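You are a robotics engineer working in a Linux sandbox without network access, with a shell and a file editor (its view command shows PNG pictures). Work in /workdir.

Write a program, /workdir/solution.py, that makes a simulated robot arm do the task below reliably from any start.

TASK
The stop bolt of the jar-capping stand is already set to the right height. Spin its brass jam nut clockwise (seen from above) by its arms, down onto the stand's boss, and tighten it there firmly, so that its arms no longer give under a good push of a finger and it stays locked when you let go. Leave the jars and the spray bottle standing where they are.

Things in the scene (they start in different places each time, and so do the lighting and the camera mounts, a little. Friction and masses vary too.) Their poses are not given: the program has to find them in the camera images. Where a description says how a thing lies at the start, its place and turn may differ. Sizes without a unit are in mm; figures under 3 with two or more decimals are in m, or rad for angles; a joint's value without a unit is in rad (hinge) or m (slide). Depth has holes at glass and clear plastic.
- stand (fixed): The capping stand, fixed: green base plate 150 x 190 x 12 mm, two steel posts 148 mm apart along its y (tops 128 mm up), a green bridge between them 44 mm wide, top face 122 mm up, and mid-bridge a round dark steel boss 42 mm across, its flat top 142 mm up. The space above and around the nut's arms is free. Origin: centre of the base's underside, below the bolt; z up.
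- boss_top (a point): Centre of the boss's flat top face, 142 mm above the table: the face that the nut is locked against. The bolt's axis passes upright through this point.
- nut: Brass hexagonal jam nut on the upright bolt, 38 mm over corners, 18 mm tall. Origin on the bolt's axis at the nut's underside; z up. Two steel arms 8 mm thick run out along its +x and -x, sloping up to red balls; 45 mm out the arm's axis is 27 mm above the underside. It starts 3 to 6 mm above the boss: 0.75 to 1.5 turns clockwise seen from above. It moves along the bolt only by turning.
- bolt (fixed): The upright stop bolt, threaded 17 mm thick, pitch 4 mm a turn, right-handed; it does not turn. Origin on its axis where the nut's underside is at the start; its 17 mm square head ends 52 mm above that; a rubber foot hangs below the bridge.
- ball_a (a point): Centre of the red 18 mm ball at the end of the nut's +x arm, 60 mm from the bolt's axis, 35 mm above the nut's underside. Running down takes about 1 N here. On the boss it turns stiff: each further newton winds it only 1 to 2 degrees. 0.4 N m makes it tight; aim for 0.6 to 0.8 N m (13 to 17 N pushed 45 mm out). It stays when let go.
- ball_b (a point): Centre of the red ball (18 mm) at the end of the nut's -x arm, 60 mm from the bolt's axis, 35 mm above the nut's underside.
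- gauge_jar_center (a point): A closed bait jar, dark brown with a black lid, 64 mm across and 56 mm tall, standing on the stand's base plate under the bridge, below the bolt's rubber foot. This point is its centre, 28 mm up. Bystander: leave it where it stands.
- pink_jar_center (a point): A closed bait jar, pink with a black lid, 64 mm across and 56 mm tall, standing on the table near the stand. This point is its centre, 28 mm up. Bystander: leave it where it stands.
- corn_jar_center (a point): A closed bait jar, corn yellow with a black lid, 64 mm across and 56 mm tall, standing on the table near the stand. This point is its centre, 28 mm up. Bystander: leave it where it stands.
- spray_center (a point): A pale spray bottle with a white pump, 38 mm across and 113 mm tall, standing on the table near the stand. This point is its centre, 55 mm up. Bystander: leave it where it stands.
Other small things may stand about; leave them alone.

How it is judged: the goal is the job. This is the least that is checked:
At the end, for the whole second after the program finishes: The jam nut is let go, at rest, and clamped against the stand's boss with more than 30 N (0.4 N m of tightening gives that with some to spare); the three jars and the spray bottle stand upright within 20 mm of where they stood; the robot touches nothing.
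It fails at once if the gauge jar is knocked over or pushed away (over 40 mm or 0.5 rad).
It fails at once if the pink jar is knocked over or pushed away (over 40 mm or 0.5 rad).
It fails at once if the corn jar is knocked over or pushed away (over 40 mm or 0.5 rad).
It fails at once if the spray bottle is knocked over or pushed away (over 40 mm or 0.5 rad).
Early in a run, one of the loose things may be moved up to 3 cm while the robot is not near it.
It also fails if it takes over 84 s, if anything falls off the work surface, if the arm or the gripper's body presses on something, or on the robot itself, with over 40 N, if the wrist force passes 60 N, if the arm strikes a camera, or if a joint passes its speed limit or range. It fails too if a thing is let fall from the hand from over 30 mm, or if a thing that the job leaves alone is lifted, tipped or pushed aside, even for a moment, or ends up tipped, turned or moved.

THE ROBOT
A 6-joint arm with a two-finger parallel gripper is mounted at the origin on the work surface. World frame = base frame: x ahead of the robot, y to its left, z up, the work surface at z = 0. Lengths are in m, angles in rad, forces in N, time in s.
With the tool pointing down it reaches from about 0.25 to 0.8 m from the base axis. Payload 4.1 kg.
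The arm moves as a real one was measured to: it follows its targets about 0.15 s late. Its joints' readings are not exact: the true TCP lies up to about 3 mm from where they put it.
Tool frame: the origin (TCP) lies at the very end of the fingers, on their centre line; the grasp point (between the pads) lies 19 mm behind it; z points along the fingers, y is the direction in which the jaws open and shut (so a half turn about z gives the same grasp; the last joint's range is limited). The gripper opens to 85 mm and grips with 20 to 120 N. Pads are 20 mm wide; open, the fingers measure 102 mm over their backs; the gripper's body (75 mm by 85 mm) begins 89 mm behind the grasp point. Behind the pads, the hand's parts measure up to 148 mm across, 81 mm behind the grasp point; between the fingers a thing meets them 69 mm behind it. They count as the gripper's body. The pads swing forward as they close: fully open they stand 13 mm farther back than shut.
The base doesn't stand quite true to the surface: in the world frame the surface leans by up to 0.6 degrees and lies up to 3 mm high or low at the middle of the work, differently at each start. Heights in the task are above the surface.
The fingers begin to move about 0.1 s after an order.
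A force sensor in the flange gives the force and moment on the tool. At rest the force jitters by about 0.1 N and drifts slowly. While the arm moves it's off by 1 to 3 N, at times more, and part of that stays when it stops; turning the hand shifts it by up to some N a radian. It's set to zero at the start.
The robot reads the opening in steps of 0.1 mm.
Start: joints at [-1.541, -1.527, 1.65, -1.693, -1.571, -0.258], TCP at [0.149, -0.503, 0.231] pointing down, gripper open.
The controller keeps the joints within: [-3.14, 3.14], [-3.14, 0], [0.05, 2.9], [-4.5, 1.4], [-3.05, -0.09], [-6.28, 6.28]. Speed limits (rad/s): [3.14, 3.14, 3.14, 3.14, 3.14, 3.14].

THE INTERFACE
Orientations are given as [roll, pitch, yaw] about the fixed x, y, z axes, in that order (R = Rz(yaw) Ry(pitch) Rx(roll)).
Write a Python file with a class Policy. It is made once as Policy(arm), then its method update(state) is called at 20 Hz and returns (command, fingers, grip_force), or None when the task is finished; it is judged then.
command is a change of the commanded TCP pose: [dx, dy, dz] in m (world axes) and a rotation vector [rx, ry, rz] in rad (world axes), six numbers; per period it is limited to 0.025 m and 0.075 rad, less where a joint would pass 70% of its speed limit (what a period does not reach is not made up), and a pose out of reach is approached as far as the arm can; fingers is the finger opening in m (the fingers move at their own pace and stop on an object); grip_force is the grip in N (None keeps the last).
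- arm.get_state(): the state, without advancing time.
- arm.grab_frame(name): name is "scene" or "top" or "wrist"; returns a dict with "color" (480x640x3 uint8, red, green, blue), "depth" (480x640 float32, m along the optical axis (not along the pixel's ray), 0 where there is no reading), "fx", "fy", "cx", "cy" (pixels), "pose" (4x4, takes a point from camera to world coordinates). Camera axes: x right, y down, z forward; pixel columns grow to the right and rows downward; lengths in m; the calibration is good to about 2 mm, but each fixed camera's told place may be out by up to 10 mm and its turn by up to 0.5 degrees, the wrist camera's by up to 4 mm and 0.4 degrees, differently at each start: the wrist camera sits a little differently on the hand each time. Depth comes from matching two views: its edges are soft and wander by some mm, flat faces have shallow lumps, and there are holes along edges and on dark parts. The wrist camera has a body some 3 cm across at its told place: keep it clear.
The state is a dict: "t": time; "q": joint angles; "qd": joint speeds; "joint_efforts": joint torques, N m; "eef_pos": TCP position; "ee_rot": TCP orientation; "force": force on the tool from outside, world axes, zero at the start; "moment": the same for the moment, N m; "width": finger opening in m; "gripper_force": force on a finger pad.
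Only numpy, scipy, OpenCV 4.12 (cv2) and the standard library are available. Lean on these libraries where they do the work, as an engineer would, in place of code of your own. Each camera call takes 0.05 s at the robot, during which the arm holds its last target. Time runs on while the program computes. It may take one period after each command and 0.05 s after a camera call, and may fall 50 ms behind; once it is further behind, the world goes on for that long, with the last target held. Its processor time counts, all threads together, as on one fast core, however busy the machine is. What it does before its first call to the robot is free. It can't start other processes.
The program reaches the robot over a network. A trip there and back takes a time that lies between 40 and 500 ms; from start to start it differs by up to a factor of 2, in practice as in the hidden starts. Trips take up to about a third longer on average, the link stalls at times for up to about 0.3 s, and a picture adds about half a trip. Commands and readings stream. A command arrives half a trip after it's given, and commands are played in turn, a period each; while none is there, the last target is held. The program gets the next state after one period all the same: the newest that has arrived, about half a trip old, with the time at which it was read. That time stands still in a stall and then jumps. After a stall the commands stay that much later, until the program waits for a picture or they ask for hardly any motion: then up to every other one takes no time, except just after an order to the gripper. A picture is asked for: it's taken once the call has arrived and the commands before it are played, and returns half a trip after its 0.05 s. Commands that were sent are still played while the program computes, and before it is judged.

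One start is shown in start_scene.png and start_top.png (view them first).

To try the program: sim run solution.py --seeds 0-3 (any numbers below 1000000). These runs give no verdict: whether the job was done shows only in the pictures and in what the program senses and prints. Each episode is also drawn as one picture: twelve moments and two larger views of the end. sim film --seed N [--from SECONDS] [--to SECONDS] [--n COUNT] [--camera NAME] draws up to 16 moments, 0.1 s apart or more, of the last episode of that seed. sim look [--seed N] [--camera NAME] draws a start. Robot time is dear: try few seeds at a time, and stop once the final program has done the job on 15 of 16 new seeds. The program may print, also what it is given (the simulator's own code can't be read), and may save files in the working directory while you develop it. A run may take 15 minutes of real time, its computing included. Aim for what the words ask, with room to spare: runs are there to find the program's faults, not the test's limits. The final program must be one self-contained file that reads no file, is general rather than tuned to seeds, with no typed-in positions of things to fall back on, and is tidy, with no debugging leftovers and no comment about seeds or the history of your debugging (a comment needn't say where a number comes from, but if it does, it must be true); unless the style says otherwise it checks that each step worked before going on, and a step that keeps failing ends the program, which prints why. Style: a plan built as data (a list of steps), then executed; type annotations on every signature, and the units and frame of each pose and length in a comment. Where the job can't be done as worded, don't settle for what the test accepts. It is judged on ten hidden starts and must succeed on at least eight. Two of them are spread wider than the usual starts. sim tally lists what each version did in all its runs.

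View /workdir/start_scene.png

View /workdir/start_top.png

```bash
cd /workdir; ls -la; sim --help; sim run --help; sim film --help; sim look --help; nproc; python3 -V
```

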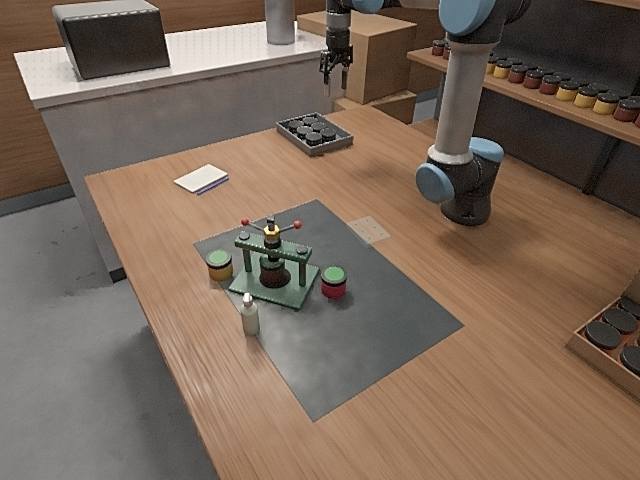

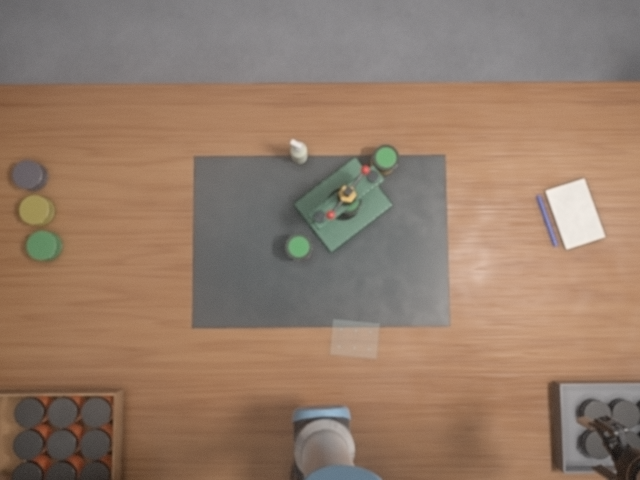

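```text
total 792
drwxr-xr-x  3 agent agent   4096 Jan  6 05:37 .
drwxr-xr-x 23 root  root    4096 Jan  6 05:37 ..
drwxr-xr-x  2 agent agent   4096 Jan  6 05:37 pics
-rw-r--r--  1 agent agent 457567 Jan  1  1970 start_scene.png
-rw-r--r--  1 agent agent 336966 Jan  1  1970 start_top.png
usage: sim [-h] {run,look,film,tally} ...

positional arguments:
  {run,look,film,tally}

options:
  -h, --help            show this help message and exit
usage: sim run [-h] [--seeds SEEDS] [--film] program

positional arguments:
  program

options:
  -h, --help     show this help message and exit
  --seeds SEEDS
  --film
usage: sim film [-h] [--seed SEED] [--from START] [--to STOP] [--n N]
                [--camera CAMERA]

options:
  -h, --help       show this help message and exit
  --seed SEED
  --from START
  --to STOP
  --n N
  --camera CAMERA
usage: sim look [-h] [--seed SEED] [--camera CAMERA]

options:
  -h, --help       show this help message and exit
  --seed SEED
  --camera CAMERA
4
Python 3.13.15
```

```bash
cd /workdir; ls pics; sim look --seed 1 --camera wrist; sim look --seed 1 --camera top; sim look --seed 2 --camera top; sim look --seed 3 --camera top; sim look --seed 2; sim tally; ls pics; python3 -c "import matplotlib; print('mpl')"
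```

```text
picture: /workdir/pics/look_1.png
picture: /workdir/pics/look_2.png
picture: /workdir/pics/look_3.png
picture: /workdir/pics/look_4.png
picture: /workdir/pics/look_5.png
no runs yet
look_1.png
look_2.png
look_3.png
look_4.png
look_5.png
Traceback (most recent call last):
  File "<string>", line 1, in <module>
    import matplotlib; print('mpl')
    ^^^^^^^^^^^^^^^^^
ModuleNotFoundError: No module named 'matplotlib'
```

```bash
cd /workdir; python3 -c "
import cv2,numpy as np
im=[cv2.resize(cv2.imread(f'pics/look_{i}.png'),(640,480)) for i in range(1,6)]
im.append(im[0]*0)
cv2.imwrite('m.png',np.vstack([np.hstack(im[:3]),np.hstack(im[3:])]))"
```

View /workdir/m.png

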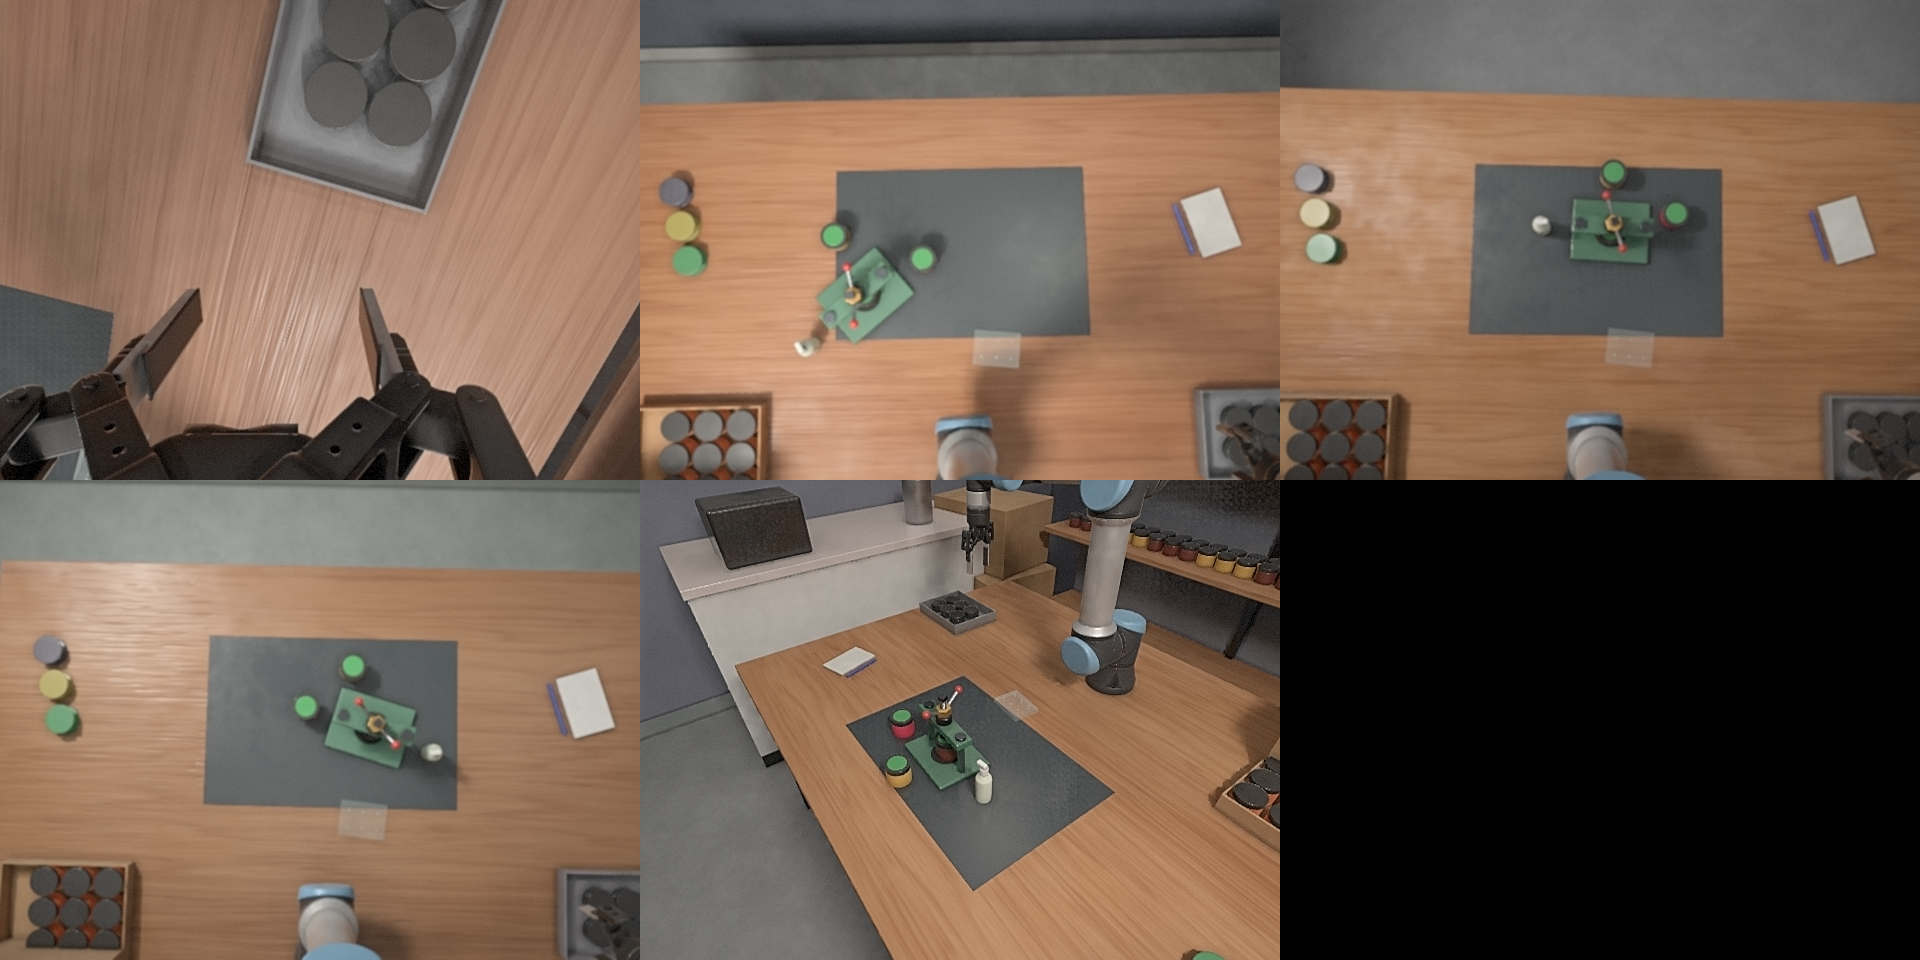

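```bash
cd /workdir; mkdir -p dev; cat > dev/probe.py <<'E'
import numpy as np, pickle, time
class Policy:
    def __init__(s, arm): s.arm=arm; s.n=0
    def update(s, st):
        s.n+=1
        if s.n==1:
            fr={}
            for k in ("top","scene","wrist"):
                fr[k]=s.arm.grab_frame(k); print(k, s.arm.get_state()["t"])
            fr["st"]=st
            pickle.dump(fr,open(f"/workdir/dev/p_{time.time_ns()}.pkl","wb"))
        if s.n<4: print(st["t"]); return np.zeros(6),0.085,None
        return None
E
sim run dev/probe.py --seeds 0-5; ls dev; python3 -c "
import pickle,glob,numpy as np
from scipy.spatial.transform import Rotation as R
np.set_printoptions(precision=4,suppress=True)
for f in sorted(glob.glob('dev/p_*.pkl'))[:2]:
    d=pickle.load(open(f,'rb'));print(d['st'])
    for k in ('top','scene','wrist'): print(k,[d[k][x] for x in ('fx','fy','cx','cy')],d[k]['pose'],d[k].keys())
    T=np.eye(4);T[:3,:3]=R.from_euler('xyz',d['st']['ee_rot']).as_matrix();T[:3,3]=d['st']['eef_pos'];print(np.linalg.inv(T)@d['wrist']['pose'])
"
```

```text
seed 0: ran (2.23 s)
  peaks (forces smoothed over 0.04 s; joint_speed as a share of its limit): {'wrist_N': 0.03, 'joint_speed': 0.0}
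  printed:
    top 0.1667
    scene 0.425
    wrist 0.6583
    0.0
    0.7
    0.7167
seed 1: ran (2.51 s)
  peaks (forces smoothed over 0.04 s; joint_speed as a share of its limit): {'wrist_N': 0.02, 'joint_speed': 0.0}
  printed:
    top 0.2167
    scene 0.5417
    wrist 0.8583
    0.0
    0.9
    0.9833
seed 2: ran (2.68 s)
  peaks (forces smoothed over 0.04 s; joint_speed as a share of its limit): {'wrist_N': 0.02, 'joint_speed': 0.0}
  printed:
    top 0.2917
    scene 0.65
    wrist 0.975
    0.0
    1.0167
    1.1167
seed 3: ran (2.25 s)
  peaks (forces smoothed over 0.04 s; joint_speed as a share of its limit): {'wrist_N': 0.03, 'joint_speed': 0.0}
  printed:
    top 0.175
    scene 0.4333
    wrist 0.675
    0.0
    0.725
    0.775
seed 4: ran (2.27 s)
  peaks (forces smoothed over 0.04 s; joint_speed as a share of its limit): {'wrist_N': 0.02, 'joint_speed': 0.0}
  printed:
    top 0.2
    scene 0.4333
    wrist 0.6667
    0.0
    0.7083
    0.7583
seed 5: ran (2.88 s)
  peaks (forces smoothed over 0.04 s; joint_speed as a share of its limit): {'wrist_N': 0.02, 'joint_speed': 0.0}
  printed:
    top 0.4333
    scene 0.8167
    wrist 1.2
    0.0
    1.2417
    1.2833
seed 0 drawn, picture: /workdir/pics/film_6_0.png
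seed 1 drawn, picture: /workdir/pics/film_6_1.png
seed 2 drawn, picture: /workdir/pics/film_6_2.png
seed 3 drawn, picture: /workdir/pics/film_6_3.png
seed 4 drawn, picture: /workdir/pics/film_6_4.png
seed 5 drawn, picture: /workdir/pics/film_6_5.png
6 run
p_1799213929356197442.pkl
p_1799213929528014438.pkl
p_1799213929713238059.pkl
p_1799213930208976218.pkl
p_1799213935549909117.pkl
p_1799213936013786484.pkl
probe.py
{'t': 0.0, 'q': array([-1.5411, -1.5271,  1.6496, -1.6932, -1.5708, -0.2581]), 'qd': array([-0.0004,  0.0005, -0.0002,  0.001 , -0.0006, -0.0002]), 'joint_efforts': array([ -0.2876, -24.9107, -22.9674,  -2.516 ,   0.0056,  -0.0061]), 'eef_pos': array([ 0.149 , -0.5034,  0.2312]), 'ee_rot': array([-3.1415,  0.0001, -1.283 ]), 'force': array([0., 0., 0.]), 'moment': array([-0.0055,  0.0009,  0.0042]), 'gripper_force': 0.0, 'width': 0.085412}
top [522.3332849141741, 522.3332849141741, 316.00569300176, 239.02152857595289] [[ 0.0236 -0.9966  0.0794  0.4638]
 [-0.9997 -0.0228  0.0107  0.0166]
 [-0.0089 -0.0796 -0.9968  1.2887]
 [ 0.      0.      0.      1.    ]] dict_keys(['color', 'depth', 'fx', 'fy', 'cx', 'cy', 'pose'])
scene [415.8718453825789, 415.8718453825789, 320.3641288046412, 244.81186909630983] [[-0.8167  0.3942 -0.4214  0.9963]
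 [ 0.5768  0.5399 -0.613   0.6181]
 [-0.0141 -0.7437 -0.6684  0.7734]
 [ 0.      0.      0.      1.    ]] dict_keys(['color', 'depth', 'fx', 'fy', 'cx', 'cy', 'pose'])
wrist [352.5007317375282, 352.5007317375282, 320.0408850382623, 241.92166295285483] [[-0.9589 -0.2725 -0.0794  0.1529]
 [-0.2839  0.9208  0.2673 -0.5884]
 [ 0.0002  0.2789 -0.9603  0.4187]
 [ 0.      0.      0.      1.    ]] dict_keys(['color', 'depth', 'fx', 'fy', 'cx', 'cy', 'pose'])
[[ 0.     -0.9604 -0.2788  0.0826]
 [ 1.     -0.0001  0.0003  0.0204]
 [-0.0003 -0.2788  0.9604 -0.1875]
 [ 0.      0.      0.      1.    ]]
{'t': 0.0, 'q': array([-1.5411, -1.5271,  1.6496, -1.6932, -1.5708, -0.2581]), 'qd': array([-0.0007, -0.0005,  0.0008,  0.0002,  0.0005, -0.0008]), 'joint_efforts': array([ -0.1197, -24.6741, -22.9763,  -2.5713,  -0.0011,  -0.0309]), 'eef_pos': array([ 0.149 , -0.5034,  0.2312]), 'ee_rot': array([-3.1416,  0.0001, -1.283 ]), 'force': array([0., 0., 0.]), 'moment': array([-0.0001,  0.001 ,  0.0008]), 'gripper_force': 0.0, 'width': 0.085412}
top [522.3332849141741, 522.3332849141741, 316.00569300176, 239.02152857595289] [[ 0.0139 -0.9946  0.1033  0.4618]
 [-0.9997 -0.0157 -0.0167  0.0279]
 [ 0.0183 -0.103  -0.9945  1.2913]
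 [ 0.      0.      0.      1.    ]] dict_keys(['color', 'depth', 'fx', 'fy', 'cx', 'cy', 'pose'])
scene [415.8718453825789, 415.8718453825789, 320.3641288046412, 244.81186909630983] [[-0.8165  0.3919 -0.424   1.0021]
 [ 0.5772  0.5348 -0.6171  0.6295]
 [-0.0151 -0.7486 -0.6629  0.7726]
 [ 0.      0.      0.      1.    ]] dict_keys(['color', 'depth', 'fx', 'fy', 'cx', 'cy', 'pose'])
wrist [352.5007317375282, 352.5007317375282, 320.0408850382623, 241.92166295285483] [[-0.9589 -0.2725 -0.0794  0.1529]
 [-0.2839  0.9208  0.2673 -0.5884]
 [ 0.0002  0.2789 -0.9603  0.4187]
 [ 0.      0.      0.      1.    ]] dict_keys(['color', 'depth', 'fx', 'fy', 'cx', 'cy', 'pose'])
[[ 0.     -0.9604 -0.2788  0.0826]
 [ 1.     -0.0001  0.0002  0.0204]
 [-0.0002 -0.2788  0.9604 -0.1875]
 [ 0.      0.      0.      1.    ]]
```

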